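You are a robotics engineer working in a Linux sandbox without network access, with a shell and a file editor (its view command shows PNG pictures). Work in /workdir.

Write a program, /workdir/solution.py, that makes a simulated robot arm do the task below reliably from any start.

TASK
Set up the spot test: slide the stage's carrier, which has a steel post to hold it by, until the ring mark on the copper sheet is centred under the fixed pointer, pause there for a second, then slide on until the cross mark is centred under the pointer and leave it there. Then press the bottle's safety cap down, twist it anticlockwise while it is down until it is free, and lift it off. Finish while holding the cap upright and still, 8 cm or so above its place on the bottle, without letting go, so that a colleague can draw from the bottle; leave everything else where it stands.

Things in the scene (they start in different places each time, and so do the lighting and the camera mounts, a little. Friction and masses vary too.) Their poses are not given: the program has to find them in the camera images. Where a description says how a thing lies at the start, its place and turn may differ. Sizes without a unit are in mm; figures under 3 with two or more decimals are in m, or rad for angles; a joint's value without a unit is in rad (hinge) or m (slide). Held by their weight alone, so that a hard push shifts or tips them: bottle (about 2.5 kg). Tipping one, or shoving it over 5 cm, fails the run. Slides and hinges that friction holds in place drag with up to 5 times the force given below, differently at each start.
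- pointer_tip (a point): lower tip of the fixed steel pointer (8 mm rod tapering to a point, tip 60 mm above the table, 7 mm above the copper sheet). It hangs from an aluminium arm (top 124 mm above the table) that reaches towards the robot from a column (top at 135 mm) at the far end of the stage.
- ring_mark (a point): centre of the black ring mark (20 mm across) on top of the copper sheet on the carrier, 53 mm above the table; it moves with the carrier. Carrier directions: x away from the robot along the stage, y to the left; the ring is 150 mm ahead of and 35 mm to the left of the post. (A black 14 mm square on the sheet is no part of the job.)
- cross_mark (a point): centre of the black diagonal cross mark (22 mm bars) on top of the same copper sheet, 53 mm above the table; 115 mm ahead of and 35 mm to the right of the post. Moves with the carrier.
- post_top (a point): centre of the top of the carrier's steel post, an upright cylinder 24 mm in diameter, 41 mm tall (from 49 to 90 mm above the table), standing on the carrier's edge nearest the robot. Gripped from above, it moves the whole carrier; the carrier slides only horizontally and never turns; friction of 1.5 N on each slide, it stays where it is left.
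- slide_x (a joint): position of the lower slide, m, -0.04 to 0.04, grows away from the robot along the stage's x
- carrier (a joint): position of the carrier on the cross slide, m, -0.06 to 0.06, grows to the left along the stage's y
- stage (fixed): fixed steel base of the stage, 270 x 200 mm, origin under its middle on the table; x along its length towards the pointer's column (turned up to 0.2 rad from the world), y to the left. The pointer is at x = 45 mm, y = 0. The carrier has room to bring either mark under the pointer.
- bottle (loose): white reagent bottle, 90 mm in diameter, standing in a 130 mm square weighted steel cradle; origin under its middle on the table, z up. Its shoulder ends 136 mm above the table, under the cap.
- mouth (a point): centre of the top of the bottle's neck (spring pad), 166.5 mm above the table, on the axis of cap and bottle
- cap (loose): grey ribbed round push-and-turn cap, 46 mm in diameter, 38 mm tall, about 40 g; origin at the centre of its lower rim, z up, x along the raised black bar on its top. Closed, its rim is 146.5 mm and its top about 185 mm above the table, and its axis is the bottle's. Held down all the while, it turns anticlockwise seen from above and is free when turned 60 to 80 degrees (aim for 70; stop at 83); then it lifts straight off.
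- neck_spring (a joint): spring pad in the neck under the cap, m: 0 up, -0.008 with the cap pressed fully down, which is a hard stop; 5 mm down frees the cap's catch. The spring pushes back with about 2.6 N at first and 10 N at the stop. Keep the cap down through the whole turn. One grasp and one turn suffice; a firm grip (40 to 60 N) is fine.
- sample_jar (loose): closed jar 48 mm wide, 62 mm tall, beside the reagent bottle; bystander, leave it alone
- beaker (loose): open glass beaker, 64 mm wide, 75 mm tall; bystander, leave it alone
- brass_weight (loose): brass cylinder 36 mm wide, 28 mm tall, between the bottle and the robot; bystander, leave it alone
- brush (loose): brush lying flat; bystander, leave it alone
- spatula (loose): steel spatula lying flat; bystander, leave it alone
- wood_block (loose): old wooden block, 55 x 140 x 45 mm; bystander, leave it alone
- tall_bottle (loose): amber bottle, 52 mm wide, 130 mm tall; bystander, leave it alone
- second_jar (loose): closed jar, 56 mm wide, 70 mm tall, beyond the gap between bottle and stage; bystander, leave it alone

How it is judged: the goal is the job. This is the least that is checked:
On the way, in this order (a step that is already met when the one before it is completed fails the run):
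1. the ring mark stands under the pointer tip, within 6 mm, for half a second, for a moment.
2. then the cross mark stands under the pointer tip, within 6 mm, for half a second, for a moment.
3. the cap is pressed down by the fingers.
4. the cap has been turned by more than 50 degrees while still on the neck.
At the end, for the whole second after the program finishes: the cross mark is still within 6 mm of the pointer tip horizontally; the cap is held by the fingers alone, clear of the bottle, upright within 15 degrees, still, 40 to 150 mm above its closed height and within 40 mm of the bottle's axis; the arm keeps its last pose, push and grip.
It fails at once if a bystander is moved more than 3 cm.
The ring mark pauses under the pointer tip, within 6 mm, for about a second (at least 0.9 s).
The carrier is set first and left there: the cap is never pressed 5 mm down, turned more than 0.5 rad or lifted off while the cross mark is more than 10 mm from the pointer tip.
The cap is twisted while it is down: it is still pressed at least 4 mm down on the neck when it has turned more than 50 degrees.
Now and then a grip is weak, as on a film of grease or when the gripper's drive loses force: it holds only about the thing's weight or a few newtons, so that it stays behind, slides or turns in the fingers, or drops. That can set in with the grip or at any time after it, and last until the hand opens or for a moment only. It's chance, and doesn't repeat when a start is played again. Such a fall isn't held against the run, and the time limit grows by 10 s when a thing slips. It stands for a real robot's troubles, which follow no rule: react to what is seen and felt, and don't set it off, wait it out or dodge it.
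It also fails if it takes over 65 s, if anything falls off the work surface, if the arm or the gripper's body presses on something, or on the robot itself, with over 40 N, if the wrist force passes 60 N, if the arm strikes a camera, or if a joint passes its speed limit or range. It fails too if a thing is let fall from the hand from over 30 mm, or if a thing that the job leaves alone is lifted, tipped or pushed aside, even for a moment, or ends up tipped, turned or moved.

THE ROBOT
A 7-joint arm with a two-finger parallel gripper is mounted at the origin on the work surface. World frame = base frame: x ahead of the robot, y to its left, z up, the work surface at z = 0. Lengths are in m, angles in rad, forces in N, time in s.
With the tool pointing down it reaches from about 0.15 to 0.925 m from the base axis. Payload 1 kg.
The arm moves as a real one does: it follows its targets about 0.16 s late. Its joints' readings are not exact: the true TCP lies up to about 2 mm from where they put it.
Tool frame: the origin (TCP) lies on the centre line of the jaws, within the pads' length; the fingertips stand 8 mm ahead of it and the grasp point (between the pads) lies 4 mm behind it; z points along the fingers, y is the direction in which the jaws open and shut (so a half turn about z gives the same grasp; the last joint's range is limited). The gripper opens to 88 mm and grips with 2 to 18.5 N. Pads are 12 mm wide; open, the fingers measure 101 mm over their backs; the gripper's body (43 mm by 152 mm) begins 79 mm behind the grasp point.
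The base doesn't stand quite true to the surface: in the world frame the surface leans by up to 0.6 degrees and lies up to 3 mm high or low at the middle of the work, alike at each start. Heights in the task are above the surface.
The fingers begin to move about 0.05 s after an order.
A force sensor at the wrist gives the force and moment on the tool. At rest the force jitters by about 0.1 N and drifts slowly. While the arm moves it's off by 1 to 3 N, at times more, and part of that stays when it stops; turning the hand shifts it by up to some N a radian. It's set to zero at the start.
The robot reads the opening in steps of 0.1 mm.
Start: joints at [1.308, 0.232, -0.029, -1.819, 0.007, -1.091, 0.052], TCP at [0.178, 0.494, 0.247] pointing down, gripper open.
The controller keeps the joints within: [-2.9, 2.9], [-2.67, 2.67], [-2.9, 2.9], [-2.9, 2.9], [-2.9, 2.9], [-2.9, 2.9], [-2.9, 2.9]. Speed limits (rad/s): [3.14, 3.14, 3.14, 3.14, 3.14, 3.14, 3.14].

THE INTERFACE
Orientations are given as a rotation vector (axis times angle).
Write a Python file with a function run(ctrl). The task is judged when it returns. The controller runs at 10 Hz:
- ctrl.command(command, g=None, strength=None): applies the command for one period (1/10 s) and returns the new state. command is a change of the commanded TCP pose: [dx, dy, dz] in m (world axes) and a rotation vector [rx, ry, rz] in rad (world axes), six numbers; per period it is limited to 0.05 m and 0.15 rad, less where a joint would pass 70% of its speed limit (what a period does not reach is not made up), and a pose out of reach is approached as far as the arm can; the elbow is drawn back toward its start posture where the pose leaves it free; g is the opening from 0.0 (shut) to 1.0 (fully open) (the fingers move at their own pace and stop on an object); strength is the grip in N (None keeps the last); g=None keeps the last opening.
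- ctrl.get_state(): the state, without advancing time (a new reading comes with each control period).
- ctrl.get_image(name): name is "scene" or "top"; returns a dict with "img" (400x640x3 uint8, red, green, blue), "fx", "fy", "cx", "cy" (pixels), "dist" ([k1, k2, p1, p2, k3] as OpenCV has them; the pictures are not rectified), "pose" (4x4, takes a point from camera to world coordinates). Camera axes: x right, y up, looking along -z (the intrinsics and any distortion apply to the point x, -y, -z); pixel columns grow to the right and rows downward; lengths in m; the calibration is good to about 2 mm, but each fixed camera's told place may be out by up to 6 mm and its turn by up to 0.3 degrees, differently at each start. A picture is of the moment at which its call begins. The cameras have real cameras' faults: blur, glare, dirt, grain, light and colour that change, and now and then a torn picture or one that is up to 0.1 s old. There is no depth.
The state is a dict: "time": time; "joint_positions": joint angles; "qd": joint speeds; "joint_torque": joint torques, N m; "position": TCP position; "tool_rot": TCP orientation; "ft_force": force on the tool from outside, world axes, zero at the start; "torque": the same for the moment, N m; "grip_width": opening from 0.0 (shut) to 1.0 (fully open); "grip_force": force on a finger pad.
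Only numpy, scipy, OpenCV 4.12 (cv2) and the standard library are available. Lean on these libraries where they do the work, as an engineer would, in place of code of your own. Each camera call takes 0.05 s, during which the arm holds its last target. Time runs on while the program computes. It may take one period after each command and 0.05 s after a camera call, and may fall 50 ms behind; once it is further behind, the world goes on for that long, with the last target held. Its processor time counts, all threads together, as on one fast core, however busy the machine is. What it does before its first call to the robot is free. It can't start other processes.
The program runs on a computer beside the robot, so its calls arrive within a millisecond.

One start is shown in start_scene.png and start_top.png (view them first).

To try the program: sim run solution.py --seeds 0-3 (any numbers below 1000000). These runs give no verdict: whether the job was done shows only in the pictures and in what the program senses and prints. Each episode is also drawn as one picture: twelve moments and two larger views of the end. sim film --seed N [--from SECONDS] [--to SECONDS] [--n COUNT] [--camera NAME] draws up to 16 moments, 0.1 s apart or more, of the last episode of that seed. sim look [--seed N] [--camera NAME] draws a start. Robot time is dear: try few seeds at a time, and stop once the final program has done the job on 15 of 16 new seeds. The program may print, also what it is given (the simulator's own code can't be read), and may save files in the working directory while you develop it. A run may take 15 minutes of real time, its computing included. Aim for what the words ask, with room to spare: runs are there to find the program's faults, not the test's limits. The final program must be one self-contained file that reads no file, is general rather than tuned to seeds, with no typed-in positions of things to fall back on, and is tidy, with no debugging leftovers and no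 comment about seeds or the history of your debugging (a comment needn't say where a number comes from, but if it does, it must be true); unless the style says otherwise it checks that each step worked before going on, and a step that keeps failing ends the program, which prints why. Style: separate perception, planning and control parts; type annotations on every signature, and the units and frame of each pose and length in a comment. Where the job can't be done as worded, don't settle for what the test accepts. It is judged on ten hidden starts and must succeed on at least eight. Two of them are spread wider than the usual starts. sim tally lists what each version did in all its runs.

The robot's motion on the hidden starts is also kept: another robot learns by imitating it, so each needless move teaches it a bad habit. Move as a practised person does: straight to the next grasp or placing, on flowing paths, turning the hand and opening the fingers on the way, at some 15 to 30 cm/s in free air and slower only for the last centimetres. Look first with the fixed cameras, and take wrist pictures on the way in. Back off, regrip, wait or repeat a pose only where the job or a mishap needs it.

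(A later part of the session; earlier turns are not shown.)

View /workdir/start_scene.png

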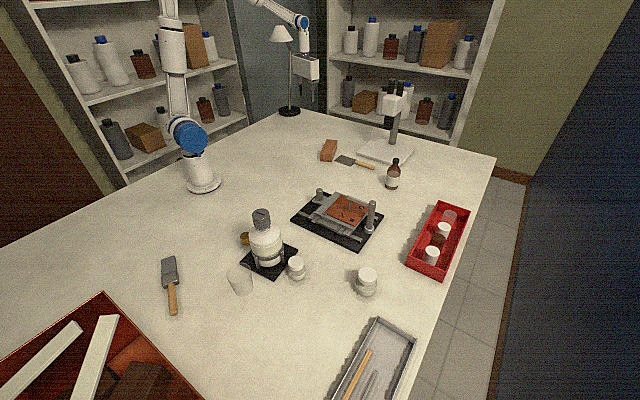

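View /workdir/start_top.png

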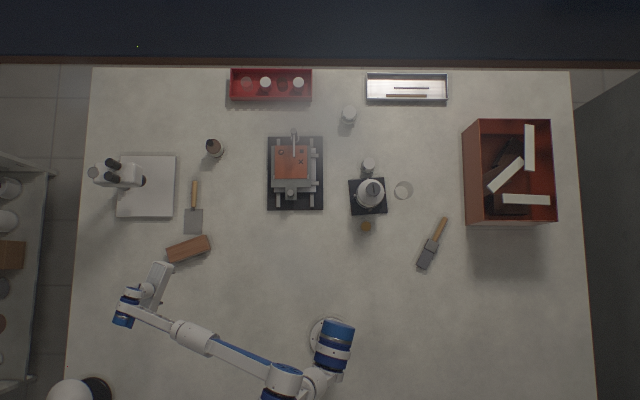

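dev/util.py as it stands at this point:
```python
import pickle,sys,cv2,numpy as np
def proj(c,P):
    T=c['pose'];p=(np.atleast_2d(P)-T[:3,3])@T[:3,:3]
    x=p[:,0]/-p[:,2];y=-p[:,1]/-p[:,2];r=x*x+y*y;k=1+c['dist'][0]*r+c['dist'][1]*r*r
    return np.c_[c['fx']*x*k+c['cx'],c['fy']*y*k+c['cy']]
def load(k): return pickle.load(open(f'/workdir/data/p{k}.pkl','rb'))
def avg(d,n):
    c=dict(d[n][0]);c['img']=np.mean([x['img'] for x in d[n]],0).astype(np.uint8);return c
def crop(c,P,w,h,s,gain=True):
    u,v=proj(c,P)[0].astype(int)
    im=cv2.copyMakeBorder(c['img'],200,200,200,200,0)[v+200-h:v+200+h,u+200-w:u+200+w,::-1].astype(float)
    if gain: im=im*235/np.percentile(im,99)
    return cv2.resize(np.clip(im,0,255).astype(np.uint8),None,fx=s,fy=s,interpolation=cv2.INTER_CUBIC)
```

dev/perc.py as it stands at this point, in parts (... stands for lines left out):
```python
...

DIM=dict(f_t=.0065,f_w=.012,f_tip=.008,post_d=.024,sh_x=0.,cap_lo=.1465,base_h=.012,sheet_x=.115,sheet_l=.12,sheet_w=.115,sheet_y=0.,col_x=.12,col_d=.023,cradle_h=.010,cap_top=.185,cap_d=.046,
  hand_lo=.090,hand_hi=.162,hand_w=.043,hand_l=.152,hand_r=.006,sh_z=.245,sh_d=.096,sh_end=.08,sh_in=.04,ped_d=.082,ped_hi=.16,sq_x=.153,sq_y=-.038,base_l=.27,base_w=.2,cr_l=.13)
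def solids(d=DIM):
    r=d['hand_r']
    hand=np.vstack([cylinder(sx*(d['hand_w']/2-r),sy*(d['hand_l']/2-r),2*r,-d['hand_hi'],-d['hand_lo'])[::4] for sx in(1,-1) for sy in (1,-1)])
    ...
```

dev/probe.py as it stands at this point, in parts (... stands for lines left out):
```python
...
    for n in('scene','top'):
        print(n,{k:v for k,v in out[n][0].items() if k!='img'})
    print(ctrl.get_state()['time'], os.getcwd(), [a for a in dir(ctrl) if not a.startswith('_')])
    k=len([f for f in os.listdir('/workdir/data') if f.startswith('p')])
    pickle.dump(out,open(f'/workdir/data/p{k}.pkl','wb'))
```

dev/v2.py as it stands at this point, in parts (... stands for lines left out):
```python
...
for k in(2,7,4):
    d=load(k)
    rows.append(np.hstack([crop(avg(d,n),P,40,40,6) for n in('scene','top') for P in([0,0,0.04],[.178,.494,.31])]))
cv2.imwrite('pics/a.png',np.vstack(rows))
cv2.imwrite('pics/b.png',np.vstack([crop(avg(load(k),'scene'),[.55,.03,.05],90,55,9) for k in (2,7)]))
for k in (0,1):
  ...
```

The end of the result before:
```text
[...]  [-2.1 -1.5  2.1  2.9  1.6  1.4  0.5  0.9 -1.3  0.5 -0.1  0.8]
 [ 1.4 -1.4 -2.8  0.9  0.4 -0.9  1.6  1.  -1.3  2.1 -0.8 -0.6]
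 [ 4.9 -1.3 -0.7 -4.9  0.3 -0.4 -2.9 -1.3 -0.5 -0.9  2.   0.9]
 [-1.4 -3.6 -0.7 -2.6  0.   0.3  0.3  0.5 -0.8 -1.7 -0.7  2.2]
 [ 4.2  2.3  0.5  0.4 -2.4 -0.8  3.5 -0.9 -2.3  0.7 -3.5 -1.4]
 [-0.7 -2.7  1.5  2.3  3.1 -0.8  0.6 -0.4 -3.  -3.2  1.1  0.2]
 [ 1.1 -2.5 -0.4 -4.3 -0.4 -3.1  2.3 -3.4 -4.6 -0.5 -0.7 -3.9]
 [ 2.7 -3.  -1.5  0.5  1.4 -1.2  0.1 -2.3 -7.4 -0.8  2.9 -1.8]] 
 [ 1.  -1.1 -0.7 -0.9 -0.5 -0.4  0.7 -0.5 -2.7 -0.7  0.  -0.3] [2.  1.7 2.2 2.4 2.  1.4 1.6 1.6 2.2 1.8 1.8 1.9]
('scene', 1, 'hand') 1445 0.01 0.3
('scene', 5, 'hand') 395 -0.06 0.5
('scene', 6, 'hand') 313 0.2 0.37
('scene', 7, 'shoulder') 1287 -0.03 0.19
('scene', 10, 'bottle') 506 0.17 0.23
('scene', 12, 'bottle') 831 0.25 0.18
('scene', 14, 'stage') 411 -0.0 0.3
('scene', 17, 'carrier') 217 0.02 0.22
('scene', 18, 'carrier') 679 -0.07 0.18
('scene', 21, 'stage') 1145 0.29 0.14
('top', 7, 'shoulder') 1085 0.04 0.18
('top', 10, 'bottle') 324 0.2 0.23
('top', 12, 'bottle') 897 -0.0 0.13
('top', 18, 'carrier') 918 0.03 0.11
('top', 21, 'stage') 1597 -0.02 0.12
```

```bash
cd /workdir; python3 - <<'E'
s=open('dev/perc.py').read()
s=s.replace("def solids(d=DIM):","DIM.update(sh_z=.228,sh_end=.076,sh_d=.0955,sh_in=.041,hand_lo=.0888,hand_hi=.1595,hand_w=.042,hand_l=.149,col_x=.122,col_d=.022,cap_top=.184,f_w=.011)\ndef solids(d=DIM):")
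open('dev/perc.py','w').write(s)
E
cat > dev/rec.py <<'E'
import pickle,os,numpy as np
class Rec:
    def __init__(s,c): s.c=c;s.log=[];s.imgs=[];s.cum=np.zeros(6);s.MotionError=c.MotionError
    def get_state(s): return s.c.get_state()
    def command(s,cmd,g=None,strength=None):
        st=s.c.command(cmd,g=g,strength=strength);s.cum=s.cum+cmd;s.log.append((s.cum,g,st));return st
    def get_image(s,n):
        st=s.c.get_state();im=s.c.get_image(n);s.imgs.append((n,st,im));return im
    def save(s,pre):
        k=len([f for f in os.listdir('/workdir/data') if f.startswith(pre)])
        pickle.dump((s.log,s.imgs),open(f'/workdir/data/{pre}{k}.pkl','wb'));print('saved',pre,k)
E
cat > dev/exp.py <<'E'
import sys;sys.path.insert(0,'/workdir/dev')
from perc import *
from rec import Rec
def run(c):
    c=Rec(c)
    try: go(c)
    finally: c.save('e')
def go(c):
    s=c.get_state();V=[View(n,[c.get_image(n) for i in range(3)]) for n in('scene','top')]
    x,S,_=survey(V,s);B=bodies(x,s);print(c.get_state()['time'],(x*1e3).round(1))
    p=s['position'].copy();R0=Rotation.from_rotvec(s['tool_rot']).as_matrix();yaw=np.arctan2(R0[1,0],R0[0,0])
    def mv(q,y,n,g=None,w=0):
        nonlocal p,yaw
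        u=np.linspace(0,1,n+1);u=np.diff(u*u*(3-2*u));d=np.r_[q-p,0,0,y-yaw]
        for a in list(u)+[0]*w: st=c.command(d*a,g=g,strength=18.5)
        p=np.array(q);yaw=y;return st
    def snap():
        for n in('scene','top'): c.get_image(n)
    z=np.array([0,0,1.])
    g=carry(B['carrier'],[0,0,.068])
    mv(g+.06*z,x[17],20,.6);mv(g,x[17],8,w=3);snap();mv(g,x[17],8,0.);snap()
    for t in((-.105,-.035),(-.07,.035)):
        mv(carry(B['stage'],[*t,.068]),yaw,12,w=4);snap()
    mv(p,yaw,4,.75);mv(p+.15*z,yaw,10);snap()
    g=carry(B['bottle'],[0,0,.165]);mv(g+.055*z,-1.1,15);mv(g,yaw,8,w=3);snap();mv(g,yaw,8,0.);snap()
    f0=c.get_state()['ft_force'][2]
    for i in range(24):
        st=mv(p-.0006*z,yaw,1)
        if st['ft_force'][2]-f0>14: break
    mv(p,yaw,4);snap()
    for i in range(24):
        st=mv(p,yaw+np.radians(70/24),1)
        if np.linalg.norm(st['ft_force'][:2])>12: break
        if i%8==7: mv(p,yaw,3);snap()
    for i in range(14):
        st=mv(p+.002*z,yaw,1)
        if st['ft_force'][2]-f0<-8: return
    mv(g+.08*z,yaw,8,w=4);snap()
E
cat > dev/show.py <<'E'
import pickle,sys,numpy as np
from scipy.spatial.transform import Rotation as R
log,imgs=pickle.load(open(f'/workdir/data/{sys.argv[1]}.pkl','rb'));a,b=map(float,sys.argv[2:4])
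p0=imgs[0][1]['position']
f=lambda v,n=1:' '.join(f'{x:7.{n}f}' for x in v)
for cum,g,s in log:
    if a<=s['time']<=b:
        M=R.from_rotvec(s['tool_rot']).as_matrix()
        print(f"{s['time']:5.2f}",f(s['position']*1e3),'|',f((p0+cum[:3]-s['position'])*1e3),f"| {np.degrees(np.arctan2(M[1,0],M[0,0])):6.1f} |",f(s['ft_force']),'|',f(s['torque'],2),f"| {s['grip_width']*88:5.1f} {s['grip_force']:5.1f}")
E
sim run dev/exp.py --seeds 0; python3 dev/show.py e0 3 40
```

```text
seed 0: ran (23.23 s, 0.23 s of it while the program computed)
  peaks (forces smoothed over 0.04 s; joint_speed as a share of its limit): {'wrist_N': 22.76, 'joint_speed': 0.18}
  printed:
    0.5333 [ 3.000e-01  1.000e+00 -4.500e+00 -3.100e+00 -4.800e+00  1.000e+00
     -1.200e+00 -1.100e+00 -3.300e+00 -1.400e+00  1.000e+00 -5.000e-01
     -2.500e+00  9.000e-01 -1.100e+00  5.555e+02  2.618e+02 -3.808e+02
     -6.820e+01  4.840e+01  4.737e+02 -1.193e+02  3.467e+02  5.000e-01
      6.000e-01  6.000e-01]
    saved e 0
seed 0 drawn, picture: /workdir/pics/film_16_0.png
1 run
 3.03   510.5   333.0   101.0 |    -0.4    -0.9   -16.3 |  -21.8 |     1.4    -2.2     1.1 |   -0.04   -0.04   -0.01 |  52.8   0.0
 3.13   510.3   332.8    90.1 |    -0.2    -0.7   -14.9 |  -21.8 |     0.7    -1.4    -0.3 |   -0.06   -0.04   -0.01 |  52.8   0.0
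 3.23   510.2   332.6    80.1 |    -0.1    -0.5   -11.7 |  -21.8 |     1.3    -2.0    -0.6 |   -0.04   -0.04   -0.02 |  52.8   0.0
 3.33   510.1   332.4    72.4 |     0.0    -0.3    -6.6 |  -21.8 |     1.2    -1.8    -0.6 |   -0.05   -0.04   -0.01 |  52.8   0.0
 3.43   510.1   332.4    68.1 |    -0.0    -0.3    -2.3 |  -21.8 |     0.8    -1.4     0.2 |   -0.05   -0.01   -0.01 |  52.8   0.0
 3.53   510.3   332.5    66.6 |    -0.2    -0.4    -0.8 |  -21.8 |     1.1    -1.1    -0.3 |   -0.04   -0.01   -0.01 |  52.8   0.0
 3.63   510.3   332.4    65.5 |    -0.2    -0.3     0.3 |  -21.8 |     0.4    -1.5    -0.8 |   -0.04   -0.03   -0.02 |  52.8   0.0
 3.83   510.3   332.5    65.6 |    -0.2    -0.3     0.3 |  -21.8 |     0.8    -1.7     0.0 |   -0.05   -0.02   -0.02 |  48.8   0.0
 3.93   510.3   332.5    65.9 |    -0.2    -0.4    -0.0 |  -21.8 |     0.7    -1.4    -0.6 |   -0.04   -0.03   -0.01 |  32.6   0.0
 4.03   510.2   332.3    66.0 |    -0.1    -0.2    -0.1 |  -21.8 |     0.6    -1.4    -0.3 |   -0.04   -0.05    0.03 |  23.7  18.5
 4.13   510.2   332.3    66.0 |    -0.1    -0.2    -0.1 |  -21.8 |     0.9    -2.0    -0.3 |   -0.07   -0.03    0.03 |  23.7  18.5
 4.23   510.2   332.3    66.0 |    -0.1    -0.2    -0.1 |  -21.8 |     1.0    -1.8    -0.8 |   -0.08   -0.04    0.03 |  23.7  18.5
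 4.33   510.2   332.3    66.0 |    -0.1    -0.2    -0.2 |  -21.8 |     0.8    -1.8    -0.9 |   -0.08   -0.05    0.05 |  23.7  18.5
 4.43   510.2   332.3    66.0 |    -0.1    -0.2    -0.2 |  -21.8 |     0.8    -1.7    -1.1 |   -0.11   -0.06    0.06 |  23.7  18.5
 4.53   510.2   332.3    66.0 |    -0.1    -0.2    -0.2 |  -21.8 |     0.8    -1.8    -1.6 |   -0.12   -0.04    0.04 |  23.7  18.5
 4.73   510.2   332.3    66.0 |    -1.4    -1.4    -0.2 |  -21.8 |     1.2    -2.0    -1.8 |   -0.10   -0.08    0.04 |  23.7  18.5
 4.83   510.1   332.2    66.0 |    -4.9    -4.8    -0.2 |  -21.8 |     4.5     0.2    -5.3 |    0.16   -0.63    0.04 |  23.7  18.5
 4.93   509.4   331.9    66.1 |    -9.4    -9.8    -0.3 |  -21.7 |     9.8     4.7   -10.5 |    0.60   -1.34   -0.01 |  23.7  18.6
 5.03   505.0   328.8    66.1 |   -11.8   -13.2    -0.3 |  -21.7 |     9.6     4.1   -10.8 |    0.61   -1.33   -0.04 |  23.7  18.6
 5.13   499.1   323.1    66.1 |   -13.5   -15.0    -0.3 |  -21.7 |     8.3     4.0   -11.9 |    0.64   -1.35   -0.04 |  23.7  18.6
 5.23   492.1   316.2    66.1 |   -14.6   -16.0    -0.3 |  -21.7 |    10.0     3.6   -11.1 |    0.64   -1.38   -0.04 |  23.7  18.6
 5.33   484.4   308.7    66.1 |   -14.9   -16.4    -0.3 |  -21.7 |     9.7     4.4   -12.1 |    0.67   -1.37   -0.03 |  23.7  18.6
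 5.43   476.4   300.9    66.0 |   -14.6   -16.1    -0.3 |  -21.7 |     9.4     4.5   -12.1 |    0.64   -1.38   -0.05 |  23.7  18.6
 5.53   468.7   293.3    66.0 |   -13.5   -15.0    -0.3 |  -21.7 |     9.7     4.0   -11.7 |    0.64   -1.35   -0.05 |  23.7  18.6
 5.63   461.6   286.4    66.0 |   -11.8   -13.3    -0.3 |  -21.7 |     8.3     4.7   -12.3 |    0.65   -1.34   -0.04 |  23.7  18.6
 5.73   455.6   280.5    66.0 |    -9.4   -10.9    -0.3 |  -21.7 |     9.9     3.5   -11.3 |    0.60   -1.31   -0.05 |  23.7  18.6
 5.83   451.2   276.1    66.0 |    -6.2    -7.8    -0.3 |  -21.7 |     9.0     3.4   -12.7 |    0.60   -1.28   -0.04 |  23.7  18.6
 5.93   448.7   273.6    66.0 |    -3.8    -5.3    -0.3 |  -21.7 |     9.2     3.9   -12.0 |    0.58   -1.24   -0.05 |  23.7  18.6
 6.03   447.9   272.7    66.0 |    -2.9    -4.4    -0.3 |  -21.7 |     8.7     3.6   -12.1 |    0.53   -1.24   -0.06 |  23.7  18.6
 6.13   447.7   272.5    65.9 |    -2.7    -4.1    -0.3 |  -21.7 |     8.5     3.6   -12.1 |    0.54   -1.23   -0.05 |  23.7  18.6
 6.23   447.6   272.4    66.0 |    -2.7    -4.1    -0.3 |  -21.7 |     8.5     3.6   -12.0 |    0.55   -1.24   -0.05 |  23.7  18.6
 6.43   447.6   272.4    65.9 |    -1.5    -3.1    -0.3 |  -21.7 |     7.8     3.3   -11.0 |    0.50   -1.12   -0.07 |  23.7  18.6
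 6.53   447.6   272.4    65.9 |     1.7    -0.2    -0.3 |  -21.7 |     7.2     2.3   -10.9 |    0.39   -1.02   -0.04 |  23.7  18.5
 6.63   447.6   272.5    65.9 |     6.4     4.0    -0.2 |  -21.8 |     2.3    -0.4    -6.5 |    0.05   -0.28   -0.00 |  23.7  18.5
 6.73   447.8   272.6    65.7 |    12.3     9.2    -0.0 |  -21.9 |    -7.9    -6.8     6.0 |   -0.65    1.34    0.03 |  23.7  18.6
 6.83   452.4   275.4    65.7 |    14.6    12.5     0.0 |  -21.9 |    -7.3    -7.6     5.3 |   -0.73    1.28    0.03 |  23.7  18.6
 6.93   458.7   280.8    65.7 |    15.5    13.5    -0.0 |  -22.0 |    -7.6    -7.0     5.7 |   -0.72    1.28    0.05 |  23.7  18.6
 7.03   465.7   287.0    65.8 |    15.7    13.8    -0.0 |  -22.0 |    -6.9    -8.3     5.1 |   -0.73    1.28    0.06 |  23.7  18.6
 7.13   472.9   293.4    65.8 |    15.3    13.4    -0.0 |  -21.9 |    -8.1    -6.8     5.8 |   -0.72    1.29    0.04 |  23.7  18.6
 7.23   479.9   299.6    65.8 |    14.4    12.6    -0.0 |  -21.9 |    -7.4    -6.1     4.4 |   -0.72    1.27    0.04 |  23.7  18.6
 7.33   486.4   305.3    65.8 |    12.8    11.1    -0.0 |  -21.9 |    -6.9    -7.4     4.3 |   -0.72    1.26    0.04 |  23.7  18.6
 7.43   491.8   310.2    65.8 |    10.5     9.1    -0.0 |  -21.9 |    -7.2    -6.4     4.4 |   -0.71    1.24    0.02 |  23.7  18.6
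 7.53   495.7   313.8    65.8 |     7.7     6.5    -0.0 |  -21.9 |    -6.6    -6.2     4.1 |   -0.67    1.19    0.02 |  23.7  18.6
 7.63   497.9   315.8    65.8 |     5.5     4.5    -0.0 |  -21.9 |    -6.6    -6.4     3.9 |   -0.66    1.16    0.03 |  23.7  18.6
 7.73   498.7   316.6    65.8 |     4.7     3.7    -0.0 |  -21.9 |    -6.5    -6.0     3.9 |   -0.65    1.15    0.04 |  23.7  18.6
 7.83   498.9   316.8    65.8 |     4.6     3.5    -0.0 |  -21.9 |    -6.6    -6.2     4.2 |   -0.65    1.16    0.03 |  23.7  18.6
 7.93   499.1   316.8    65.8 |     4.4     3.4    -0.0 |  -21.9 |    -6.3    -6.0     4.5 |   -0.64    1.15    0.03 |  23.7  18.6
 8.13   500.8   318.2    66.0 |     2.6     2.1    -0.2 |  -21.9 |     0.4    -2.0    -0.7 |   -0.06    0.00   -0.02 |  27.7   0.1
 8.23   504.0   321.1    67.8 |    -0.6    -0.8    -2.0 |  -21.8 |     1.0    -1.3     0.6 |   -0.03   -0.04   -0.02 |  43.9   0.0
 8.33   504.2   321.4    67.5 |    -0.8    -1.1    -1.7 |  -21.8 |     0.9    -2.1     0.2 |   -0.05   -0.04   -0.02 |  61.0   0.0
 8.43   504.3   321.3    67.1 |    -0.8    -1.0    -1.3 |  -21.8 |     0.5    -1.8     0.1 |   -0.05   -0.04   -0.01 |  65.4   0.0
 8.53   504.4   321.3    67.0 |    -1.0    -1.0     3.0 |  -21.8 |     0.8    -1.3     0.1 |   -0.05   -0.04   -0.02 |  65.9   0.0
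 8.63   503.2   320.5    68.3 |     0.2    -0.2    13.1 |  -21.8 |     1.1    -2.5    -1.2 |   -0.06   -0.02   -0.02 |  66.0   0.0
 8.73   502.5   319.9    76.4 |     0.9     0.4    21.8 |  -21.8 |     2.0    -1.3     0.3 |   -0.05   -0.02   -0.02 |  66.0   0.0
 8.83   503.1   320.4    91.3 |     0.3    -0.1    27.3 |  -21.8 |     0.6    -1.2    -1.4 |   -0.05   -0.02   -0.02 |  66.0   0.0
 8.93   503.6   320.7   110.2 |    -0.2    -0.4    30.6 |  -21.8 |    -1.1    -1.5     0.3 |   -0.06   -0.03   -0.01 |  66.0   0.0
 9.03   503.8   320.8   131.2 |    -0.3    -0.5    31.8 |  -21.8 |     0.9    -2.7     2.2 |   -0.06   -0.03   -0.02 |  66.0   0.0
 9.13   504.0   320.9   153.0 |    -0.5    -0.7    30.4 |  -21.8 |     1.5    -2.1     0.8 |   -0.04   -0.03   -0.02 |  66.0   0.0
 9.23   504.1   321.0   173.9 |    -0.6    -0.7    26.3 |  -21.8 |     0.7    -1.2    -0.6 |   -0.05   -0.03   -0.01 |  66.0   0.0
 9.33   504.2   321.1   192.1 |    -0.7    -0.8    19.5 |  -21.8 |     1.7    -1.6    -0.6 |   -0.05   -0.04   -0.02 |  66.0   0.0
 9.43   504.2   321.1   205.6 |    -0.8    -0.8    10.2 |  -21.8 |     1.0    -1.0     1.0 |   -0.04   -0.02   -0.01 |  66.0   0.0
 9.63   503.7   320.4   215.0 |    -0.6    -5.8     0.8 |  -21.9 |     1.4    -1.6    -0.1 |   -0.05   -0.02   -0.02 |  66.0   0.0
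 9.73   503.6   317.7   216.2 |    -1.6   -18.8    -0.3 |  -22.1 |     1.2    -1.0    -0.2 |   -0.01   -0.05   -0.02 |  66.0   0.0
 9.83   502.2   306.4   216.1 |    -1.9   -31.8    -0.1 |  -23.2 |     1.0    -0.5     0.3 |   -0.01   -0.04   -0.00 |  66.0   0.0
 9.93   501.1   284.8   216.1 |    -2.9   -41.6    -0.1 |  -25.2 |    -0.2    -0.0    -1.1 |   -0.04   -0.03   -0.01 |  66.0   0.0
10.03   499.7   256.1   216.4 |    -4.0   -49.8    -0.3 |  -27.9 |     1.7     1.5    -1.9 |   -0.03   -0.03   -0.02 |  66.0   0.0
10.13   497.7   222.0   216.8 |    -4.8   -56.5    -0.4 |  -31.0 |     1.7    -0.5    -2.9 |   -0.04   -0.04   -0.02 |  66.0   0.0
10.23   495.4   183.3   217.0 |    -5.4   -61.0    -0.5 |  -34.6 |    -1.9     0.6     0.3 |   -0.05   -0.03   -0.02 |  66.0   0.0
10.33   492.7   141.7   217.3 |    -5.7   -63.2    -0.6 |  -38.5 |     1.9    -2.4    -1.4 |   -0.04   -0.03   -0.02 |  66.0   0.0
10.43   489.8    98.5   217.4 |    -5.8   -63.2    -0.6 |  -42.6 |     1.7    -1.0     0.5 |   -0.07   -0.02   -0.02 |  66.0   0.0
10.53   486.8    55.5   217.6 |    -5.6   -61.0    -0.7 |  -46.6 |     1.9    -2.7     1.3 |   -0.07   -0.02   -0.03 |  66.0   0.0
10.63   483.8    14.1   217.7 |    -5.1   -56.5    -0.7 |  -50.5 |     2.6    -4.8     0.2 |   -0.08   -0.00   -0.01 |  66.0   0.0
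10.73   480.9   -24.1   218.2 |    -4.3   -49.7    -1.0 |  -54.2 |     2.0    -3.7     0.5 |   -0.06   -0.04   -0.02 |  66.0   0.0
10.83   477.2   -57.6   218.1 |    -2.2   -40.5    -0.8 |  -57.3 |    -0.3    -3.5    -1.1 |   -0.08   -0.00   -0.02 |  66.0   0.0
10.93   474.8   -84.9   218.1 |    -0.9   -29.0    -0.8 |  -59.9 |     1.0    -4.0    -0.7 |   -0.08   -0.01   -0.03 |  66.0   0.0
11.03   473.1  -104.4   218.2 |     0.3   -15.1    -0.8 |  -61.8 |     0.9    -3.7     0.4 |   -0.11   -0.01   -0.03 |  66.0   0.0
11.13   472.2  -115.5   218.1 |     1.2    -4.0    -3.1 |  -62.8 |     0.1    -3.3     0.2 |   -0.11    0.00   -0.02 |  66.0   0.0
11.23   472.8  -119.1   216.6 |     0.7    -0.4    -7.9 |  -63.1 |     0.2    -1.6     0.1 |   -0.08    0.00   -0.02 |  66.0   0.0
11.33   474.5  -119.2   212.4 |    -1.0    -0.3   -12.4 |  -63.1 |    -0.2    -2.5    -0.0 |   -0.07   -0.01   -0.03 |  66.0   0.0
11.43   474.3  -118.9   204.4 |    -0.8    -0.6   -14.5 |  -63.0 |     0.7    -2.7    -1.1 |   -0.08   -0.02   -0.03 |  66.0   0.0
11.53   473.9  -118.8   194.7 |    -0.5    -0.7   -14.9 |  -63.0 |     0.2    -2.8    -0.2 |   -0.07   -0.01   -0.02 |  66.0   0.0
11.63   473.8  -118.8   184.7 |    -0.3    -0.7   -13.7 |  -63.0 |     0.2    -2.9     1.3 |   -0.07   -0.01   -0.03 |  66.0   0.0
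11.73   473.6  -118.9   175.5 |    -0.1    -0.6   -10.8 |  -63.0 |     1.6    -3.1     0.2 |   -0.07   -0.02   -0.01 |  66.0   0.0
11.83   473.5  -118.9   168.5 |    -0.0    -0.6    -6.1 |  -63.0 |     0.0    -2.6    -0.3 |   -0.07   -0.01   -0.02 |  66.0   0.0
11.93   473.5  -118.8   164.5 |    -0.0    -0.7    -2.2 |  -63.0 |     1.3    -2.6    -0.1 |   -0.08   -0.02   -0.02 |  66.0   0.0
12.03   473.7  -119.0   163.2 |    -0.2    -0.5    -0.8 |  -63.0 |     0.6    -2.7    -0.4 |   -0.07   -0.02   -0.01 |  66.0   0.0
12.13   473.7  -119.0   162.5 |    -0.3    -0.5    -0.1 |  -63.0 |     0.5    -2.3    -0.3 |   -0.07   -0.02   -0.02 |  66.0   0.0
12.33   473.7  -119.0   162.2 |    -0.2    -0.4     0.2 |  -63.0 |     0.7    -1.9     0.2 |   -0.06   -0.02   -0.03 |  61.9   0.0
12.43   473.5  -119.2   162.4 |     0.0    -0.3    -0.1 |  -63.0 |    -1.3    -3.3     1.6 |   -0.28    0.28   -0.01 |  45.8   1.7
12.53   473.3  -119.3   162.5 |     0.2    -0.2    -0.1 |  -63.0 |     0.3    -2.3    -0.1 |   -0.15    0.07   -0.01 |  45.5  18.5
12.63   473.3  -119.3   162.5 |     0.2    -0.2    -0.1 |  -63.0 |     0.1    -2.5    -0.1 |   -0.16    0.07   -0.02 |  45.5  18.5
12.73   473.3  -119.2   162.5 |     0.2    -0.3    -0.2 |  -63.0 |    -0.1    -2.7    -0.6 |   -0.18    0.09   -0.00 |  45.5  18.5
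12.83   473.3  -119.2   162.5 |     0.2    -0.3    -0.2 |  -63.0 |    -0.0    -2.8    -0.5 |   -0.19    0.12   -0.03 |  45.5  18.5
12.93   473.3  -119.2   162.6 |     0.2    -0.3    -0.2 |  -63.0 |    -0.3    -2.7    -0.7 |   -0.21    0.11   -0.00 |  45.5  18.5
13.03   473.3  -119.2   162.6 |     0.1    -0.3    -0.2 |  -63.0 |    -0.2    -2.8    -0.6 |   -0.22    0.16   -0.02 |  45.5  18.5
13.23   473.4  -119.2   162.6 |     0.1    -0.3    -0.8 |  -63.0 |    -0.5    -2.8    -0.6 |   -0.24    0.20   -0.02 |  45.5  18.5
13.33   473.5  -119.2   162.4 |     0.0    -0.3    -1.3 |  -63.0 |    -1.4    -2.8     1.2 |   -0.20    0.34   -0.02 |  45.5  18.5
13.43   473.6  -119.3   162.3 |    -0.1    -0.2    -1.7 |  -63.0 |    -2.5    -2.5     3.2 |   -0.17    0.51   -0.00 |  45.5  18.5
13.53   473.6  -119.3   161.7 |    -0.1    -0.2    -1.8 |  -63.0 |    -2.4    -2.4     3.2 |   -0.19    0.53   -0.00 |  45.5  18.5
13.63   473.6  -119.3   161.2 |    -0.1    -0.2    -1.8 |  -63.0 |    -2.8    -2.8     4.0 |   -0.20    0.58    0.00 |  45.5  18.5
13.73   473.6  -119.3   160.6 |    -0.2    -0.2    -1.8 |  -63.0 |    -2.9    -2.8     4.8 |   -0.19    0.63    0.00 |  45.5  18.5
13.83   473.6  -119.3   160.0 |    -0.2    -0.2    -1.9 |  -63.0 |    -3.5    -3.1     5.1 |   -0.19    0.66    0.01 |  45.5  18.5
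13.93   473.7  -119.3   159.5 |    -0.2    -0.2    -2.0 |  -63.0 |    -3.5    -2.7     5.9 |   -0.18    0.70    0.02 |  45.5  18.5
14.03   473.7  -119.3   159.1 |    -0.2    -0.2    -2.1 |  -63.0 |    -3.8    -2.5     6.3 |   -0.17    0.74    0.02 |  45.5  18.5
14.13   473.7  -119.3   158.6 |    -0.2    -0.2    -2.2 |  -63.0 |    -3.8    -2.5     6.5 |   -0.15    0.77    0.00 |  45.5  18.5
14.23   473.7  -119.3   158.1 |    -0.2    -0.2    -2.4 |  -63.0 |    -4.1    -2.6     7.1 |   -0.16    0.81    0.02 |  45.5  18.5
14.33   473.7  -119.3   157.7 |    -0.2    -0.1    -2.5 |  -63.0 |    -4.2    -2.4     7.6 |   -0.13    0.85    0.01 |  45.5  18.5
14.43   473.7  -119.3   157.3 |    -0.2    -0.1    -2.7 |  -63.0 |    -4.4    -2.7     7.4 |   -0.12    0.89    0.02 |  45.5  18.5
14.53   473.7  -119.4   156.8 |    -0.2    -0.1    -2.9 |  -63.0 |    -4.3    -2.4     8.7 |   -0.13    0.91    0.03 |  45.5  18.5
14.63   473.7  -119.4   156.4 |    -0.3    -0.1    -3.1 |  -63.0 |    -4.9    -2.8     8.7 |   -0.10    0.95    0.01 |  45.5  18.5
14.73   473.7  -119.4   156.0 |    -0.3    -0.1    -3.2 |  -63.0 |    -4.9    -2.4     9.3 |   -0.08    0.98    0.02 |  45.5  18.5
14.83   473.7  -119.4   155.6 |    -0.3    -0.1    -3.4 |  -63.0 |    -5.5    -2.3     9.4 |   -0.06    1.02    0.03 |  45.5  18.5
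14.93   473.7  -119.4   155.2 |    -0.3    -0.1    -3.7 |  -63.0 |    -5.3    -2.3     9.9 |   -0.06    1.06    0.02 |  45.5  18.5
15.03   473.8  -119.4   154.7 |    -0.3    -0.1    -3.7 |  -63.0 |    -5.5    -2.3    10.5 |   -0.05    1.08    0.03 |  45.5  18.5
15.13   473.8  -119.4   154.3 |    -0.3    -0.1    -4.0 |  -63.0 |    -6.7    -1.6    13.6 |    0.05    1.26    0.03 |  45.5  18.5
15.23   473.8  -119.4   154.3 |    -0.3    -0.1    -3.9 |  -63.0 |    -8.0    -1.4    17.1 |    0.15    1.53    0.03 |  45.5  18.5
15.33   474.2  -119.5   154.3 |    -0.7    -0.0    -3.9 |  -63.0 |    -7.9    -0.8    18.4 |    0.17    1.45    0.02 |  45.5  18.5
15.43   474.4  -119.5   154.2 |    -1.0     0.0    -3.9 |  -63.0 |    -8.7    -0.6    20.7 |    0.21    1.63    0.02 |  45.5  18.5
15.53   474.6  -119.6   154.3 |    -1.2     0.1    -3.9 |  -63.0 |    -7.7    -1.2    18.9 |    0.16    1.43    0.03 |  45.5  18.5
15.73   474.8  -119.6   154.3 |    -1.4     0.1    -3.9 |  -62.7 |    -7.0    -0.8    19.0 |    0.17    1.44    0.01 |  45.5  18.5
15.83   475.3  -119.7   154.3 |    -1.8     0.2    -3.9 |  -60.9 |    -6.3    -0.9    17.9 |    0.07    1.28    0.01 |  45.5  18.5
15.93   475.6  -119.6   154.3 |    -2.1     0.1    -3.9 |  -58.5 |    -5.9    -1.0    17.2 |    0.10    1.19   -0.07 |  45.5  18.5
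16.03   475.7  -119.6   154.3 |    -2.2     0.1    -3.9 |  -55.7 |    -5.5    -1.3    17.8 |    0.11    1.17   -0.09 |  45.5  18.5
16.13   475.7  -119.5   154.3 |    -2.3     0.0    -3.9 |  -52.8 |    -5.7    -1.1    16.9 |    0.12    1.14   -0.08 |  45.5  18.5
16.23   475.8  -119.5   154.3 |    -2.4     0.0    -3.9 |  -49.9 |    -5.6    -1.1    16.7 |    0.13    1.12   -0.08 |  45.5  18.5
16.33   476.0  -119.4   154.3 |    -2.5    -0.1    -3.9 |  -47.0 |    -5.3    -1.0    17.1 |    0.14    1.07   -0.08 |  45.5  18.5
16.43   476.1  -119.3   154.3 |    -2.6    -0.1    -3.9 |  -44.1 |    -5.9    -2.0    16.7 |    0.13    1.03   -0.06 |  45.5  18.5
16.53   476.3  -119.3   154.3 |    -2.8    -0.2    -3.9 |  -41.5 |    -5.1    -0.6    16.6 |    0.11    0.97   -0.06 |  45.5  18.5
16.63   476.3  -119.2   154.3 |    -2.9    -0.3    -3.9 |  -40.4 |    -4.6    -0.7    16.2 |    0.14    0.96   -0.06 |  45.5  18.5
16.73   476.4  -119.2   154.3 |    -2.9    -0.3    -3.9 |  -39.9 |    -4.7    -0.3    16.4 |    0.15    0.94   -0.06 |  45.5  18.5
16.93   476.4  -119.1   154.3 |    -2.9    -0.3    -3.9 |  -39.4 |    -4.3    -0.8    16.5 |    0.20    0.97   -0.05 |  45.5  18.5
17.03   476.5  -119.0   154.3 |    -3.0    -0.5    -3.9 |  -37.6 |    -4.8    -0.7    17.1 |    0.19    0.93   -0.07 |  45.5  18.5
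17.13   476.6  -118.8   154.3 |    -3.1    -0.6    -3.9 |  -35.1 |    -4.4     0.0    17.2 |    0.20    0.92   -0.07 |  45.5  18.5
17.23   476.7  -118.7   154.3 |    -3.2    -0.8    -3.9 |  -32.3 |    -4.1    -0.6    16.2 |    0.23    0.90   -0.07 |  45.5  18.5
17.33   476.7  -118.5   154.3 |    -3.2    -0.9    -3.9 |  -29.4 |    -4.2     0.1    15.8 |    0.26    0.89   -0.07 |  45.5  18.5
17.43   476.7  -118.4   154.3 |    -3.2    -1.0    -3.9 |  -26.5 |    -4.6    -0.1    15.4 |    0.29    0.92   -0.08 |  45.5  18.5
17.53   476.7  -118.4   154.3 |    -3.2    -1.1    -3.9 |  -23.6 |    -4.0     0.8    14.8 |    0.30    0.91   -0.08 |  45.5  18.5
17.63   476.7  -118.3   154.3 |    -3.2    -1.2    -3.9 |  -20.7 |    -4.3     1.4    15.6 |    0.33    0.92   -0.07 |  45.5  18.5
17.73   476.7  -118.3   154.3 |    -3.2    -1.2    -3.9 |  -18.1 |    -4.7     1.0    16.0 |    0.33    0.90   -0.06 |  45.5  18.5
17.83   476.7  -118.2   154.3 |    -3.3    -1.3    -3.9 |  -17.0 |    -4.4     1.1    16.3 |    0.34    0.90   -0.07 |  45.5  18.5
17.93   476.7  -118.2   154.3 |    -3.3    -1.3    -3.9 |  -16.5 |    -4.2     0.9    16.5 |    0.29    0.91   -0.06 |  45.5  18.5
18.13   476.7  -118.2   154.3 |    -3.3    -1.3    -4.0 |  -15.9 |    -4.2     0.5    15.6 |    0.29    0.82   -0.07 |  45.5  18.5
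18.23   476.8  -118.2   154.3 |    -3.3    -1.3    -3.9 |  -14.2 |    -4.9     0.2    16.1 |    0.41    0.93   -0.07 |  45.5  18.5
18.33   476.9  -118.2   154.3 |    -3.4    -1.3    -3.9 |  -11.7 |    -3.8     0.5    16.8 |    0.36    0.90   -0.07 |  45.5  18.5
18.43   476.9  -118.1   154.3 |    -3.4    -1.4    -3.9 |   -8.9 |    -4.8     1.1    16.7 |    0.39    0.90   -0.07 |  45.5  18.5
18.53   476.9  -117.9   154.3 |    -3.4    -1.6    -3.9 |   -6.0 |    -4.5     1.2    17.1 |    0.43    0.90   -0.08 |  45.5  18.5
18.63   476.9  -117.8   154.3 |    -3.4    -1.7    -3.9 |   -3.1 |    -4.5     2.1    15.9 |    0.46    0.93   -0.06 |  45.5  18.5
18.73   476.9  -117.6   154.3 |    -3.4    -1.9    -3.9 |   -0.2 |    -4.5     2.0    17.1 |    0.50    0.97   -0.07 |  45.5  18.5
18.83   476.9  -117.5   154.3 |    -3.4    -2.0    -3.9 |    2.7 |    -5.0     3.3    17.1 |    0.55    0.99   -0.09 |  45.5  18.5
18.93   476.9  -117.3   154.3 |    -3.4    -2.1    -3.9 |    5.2 |    -4.4     2.4    16.6 |    0.54    0.99   -0.09 |  45.5  18.5
19.03   476.8  -117.3   154.3 |    -3.4    -2.2    -3.9 |    6.4 |    -5.0     2.3    17.1 |    0.60    1.01   -0.10 |  45.5  18.5
19.13   476.8  -117.3   154.3 |    -3.4    -2.2    -3.9 |    6.9 |    -4.0     1.5    16.3 |    0.47    0.91   -0.08 |  45.5  18.5
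19.33   476.8  -117.2   154.3 |    -3.3    -2.2    -2.0 |    7.1 |    -2.4     1.2    13.5 |    0.37    0.55   -0.07 |  45.5  18.5
19.43   476.7  -117.2   154.4 |    -3.2    -2.3    -0.1 |    7.1 |    -0.7     0.7     9.4 |    0.23    0.28   -0.04 |  45.5  18.5
19.53   476.7  -117.2   155.3 |    -3.2    -2.2     1.1 |    7.1 |    -0.0     0.2     8.0 |    0.18    0.14   -0.03 |  45.5  18.5
19.63   476.6  -117.2   156.9 |    -3.2    -2.2     1.5 |    7.1 |     0.7     0.7     6.8 |    0.17    0.04   -0.02 |  45.5  18.5
19.73   476.6  -117.2   158.6 |    -3.1    -2.3     1.8 |    7.1 |     1.0    -0.0     5.8 |    0.12   -0.04   -0.02 |  45.5  18.5
19.83   476.4  -117.3   160.2 |    -2.9    -2.2     2.2 |    7.1 |     1.4    -0.4     3.8 |    0.07   -0.13   -0.03 |  45.5  18.5
19.93   475.3  -117.8   161.8 |    -1.8    -1.7     2.6 |    7.1 |     1.5    -0.4     2.5 |    0.06   -0.14   -0.01 |  45.5  18.5
20.03   473.6  -118.2   162.8 |    -0.1    -1.3     3.6 |    7.0 |     2.0    -0.3    -0.7 |    0.09   -0.20   -0.01 |  45.5  18.5
20.13   473.4  -118.1   164.6 |     0.1    -1.4     3.8 |    7.0 |     2.3    -0.3    -0.8 |    0.10   -0.25   -0.01 |  45.5  18.5
20.23   473.5  -118.3   167.0 |    -0.0    -1.2     3.4 |    7.0 |     1.7    -0.1    -1.1 |    0.13   -0.23   -0.02 |  45.5  18.5
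20.33   473.5  -118.4   169.3 |    -0.1    -1.1     3.1 |    7.0 |     2.0     0.2    -0.9 |    0.18   -0.22   -0.01 |  45.5  18.5
20.43   473.5  -118.5   171.5 |    -0.1    -1.0     2.9 |    7.0 |     1.9     0.3    -0.7 |    0.20   -0.20   -0.02 |  45.5  18.5
20.53   473.1  -119.3   173.6 |     0.3    -0.2     2.7 |    7.0 |     1.2    -1.0    -0.4 |   -0.05   -0.04   -0.01 |  45.5  18.5
20.63   473.0  -119.7   175.6 |     0.4     0.2     2.7 |    6.9 |     1.2    -1.2    -0.8 |   -0.02   -0.03   -0.01 |  45.5  18.5
20.73   473.3  -119.5   177.8 |     0.2     0.0     3.3 |    6.9 |     0.6    -0.5    -1.0 |   -0.02   -0.04   -0.01 |  45.5  18.5
20.83   473.3  -119.3   180.6 |     0.2    -0.2     7.7 |    6.9 |     0.7    -0.9    -0.0 |   -0.02   -0.03   -0.00 |  45.5  18.5
20.93   473.3  -119.1   186.2 |     0.2    -0.3    12.4 |    7.0 |     0.5    -1.3    -1.2 |    0.00   -0.03   -0.00 |  45.5  18.5
21.03   473.5  -119.1   195.0 |    -0.0    -0.4    15.3 |    7.0 |     0.4    -0.7    -0.7 |   -0.03   -0.03   -0.01 |  45.5  18.5
21.13   473.8  -119.1   205.9 |    -0.3    -0.4    16.2 |    7.0 |     1.2     0.2    -0.3 |   -0.02   -0.03   -0.00 |  45.5  18.5
21.23   474.0  -119.1   217.4 |    -0.5    -0.4    15.0 |    7.0 |     2.4    -1.1    -0.4 |   -0.04   -0.04   -0.01 |  45.5  18.5
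21.33   474.0  -119.1   228.0 |    -0.6    -0.4    11.7 |    7.0 |     1.8    -0.6    -0.3 |   -0.03   -0.02   -0.01 |  45.5  18.5
21.43   474.1  -119.1   236.1 |    -0.6    -0.4     6.3 |    7.0 |     0.8    -0.5    -0.2 |   -0.02   -0.05    0.00 |  45.5  18.5
21.53   474.0  -119.1   240.6 |    -0.5    -0.4     1.7 |    7.0 |     0.3    -0.3    -0.2 |   -0.03   -0.03   -0.02 |  45.5  18.5
21.63   473.7  -119.0   242.1 |    -0.3    -0.5     0.3 |    7.0 |     1.1    -0.8    -0.8 |   -0.02   -0.04   -0.00 |  45.5  18.5
21.73   473.5  -119.0   242.3 |    -0.1    -0.5     0.0 |    7.0 |     1.1    -0.6    -0.8 |   -0.03   -0.04   -0.02 |  45.5  18.5
21.83   473.5  -119.0   242.5 |    -0.1    -0.5    -0.2 |    7.0 |     1.2    -0.5    -0.6 |   -0.01   -0.03   -0.01 |  45.5  18.5
```

View /workdir/pics/film_16_0.png

```bash
cd /workdir; cat > dev/snaps.py <<'E'
from util import *
log,imgs=pickle.load(open(f'/workdir/data/{sys.argv[1]}.pkl','rb'))
T=[]
for nm in('scene','top'):
  t=[]
  for n,st,im in imgs[6:]:
    if n==nm:
        c=crop(im,st['position']+((.04,0,0) if st['position'][2]<.1 else 0),45,40,4);cv2.putText(c,f"{st['time']:.1f}",(5,20),0,.7,(0,0,255),2);t.append(c)
  while len(t)%6: t.append(t[0]*0)
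  T+=[np.hstack(t[i:i+6]) for i in range(0,len(t),6)]
cv2.imwrite('pics/a.png',np.vstack(T))
E
python3 dev/snaps.py e0
```

View /workdir/pics/a.png

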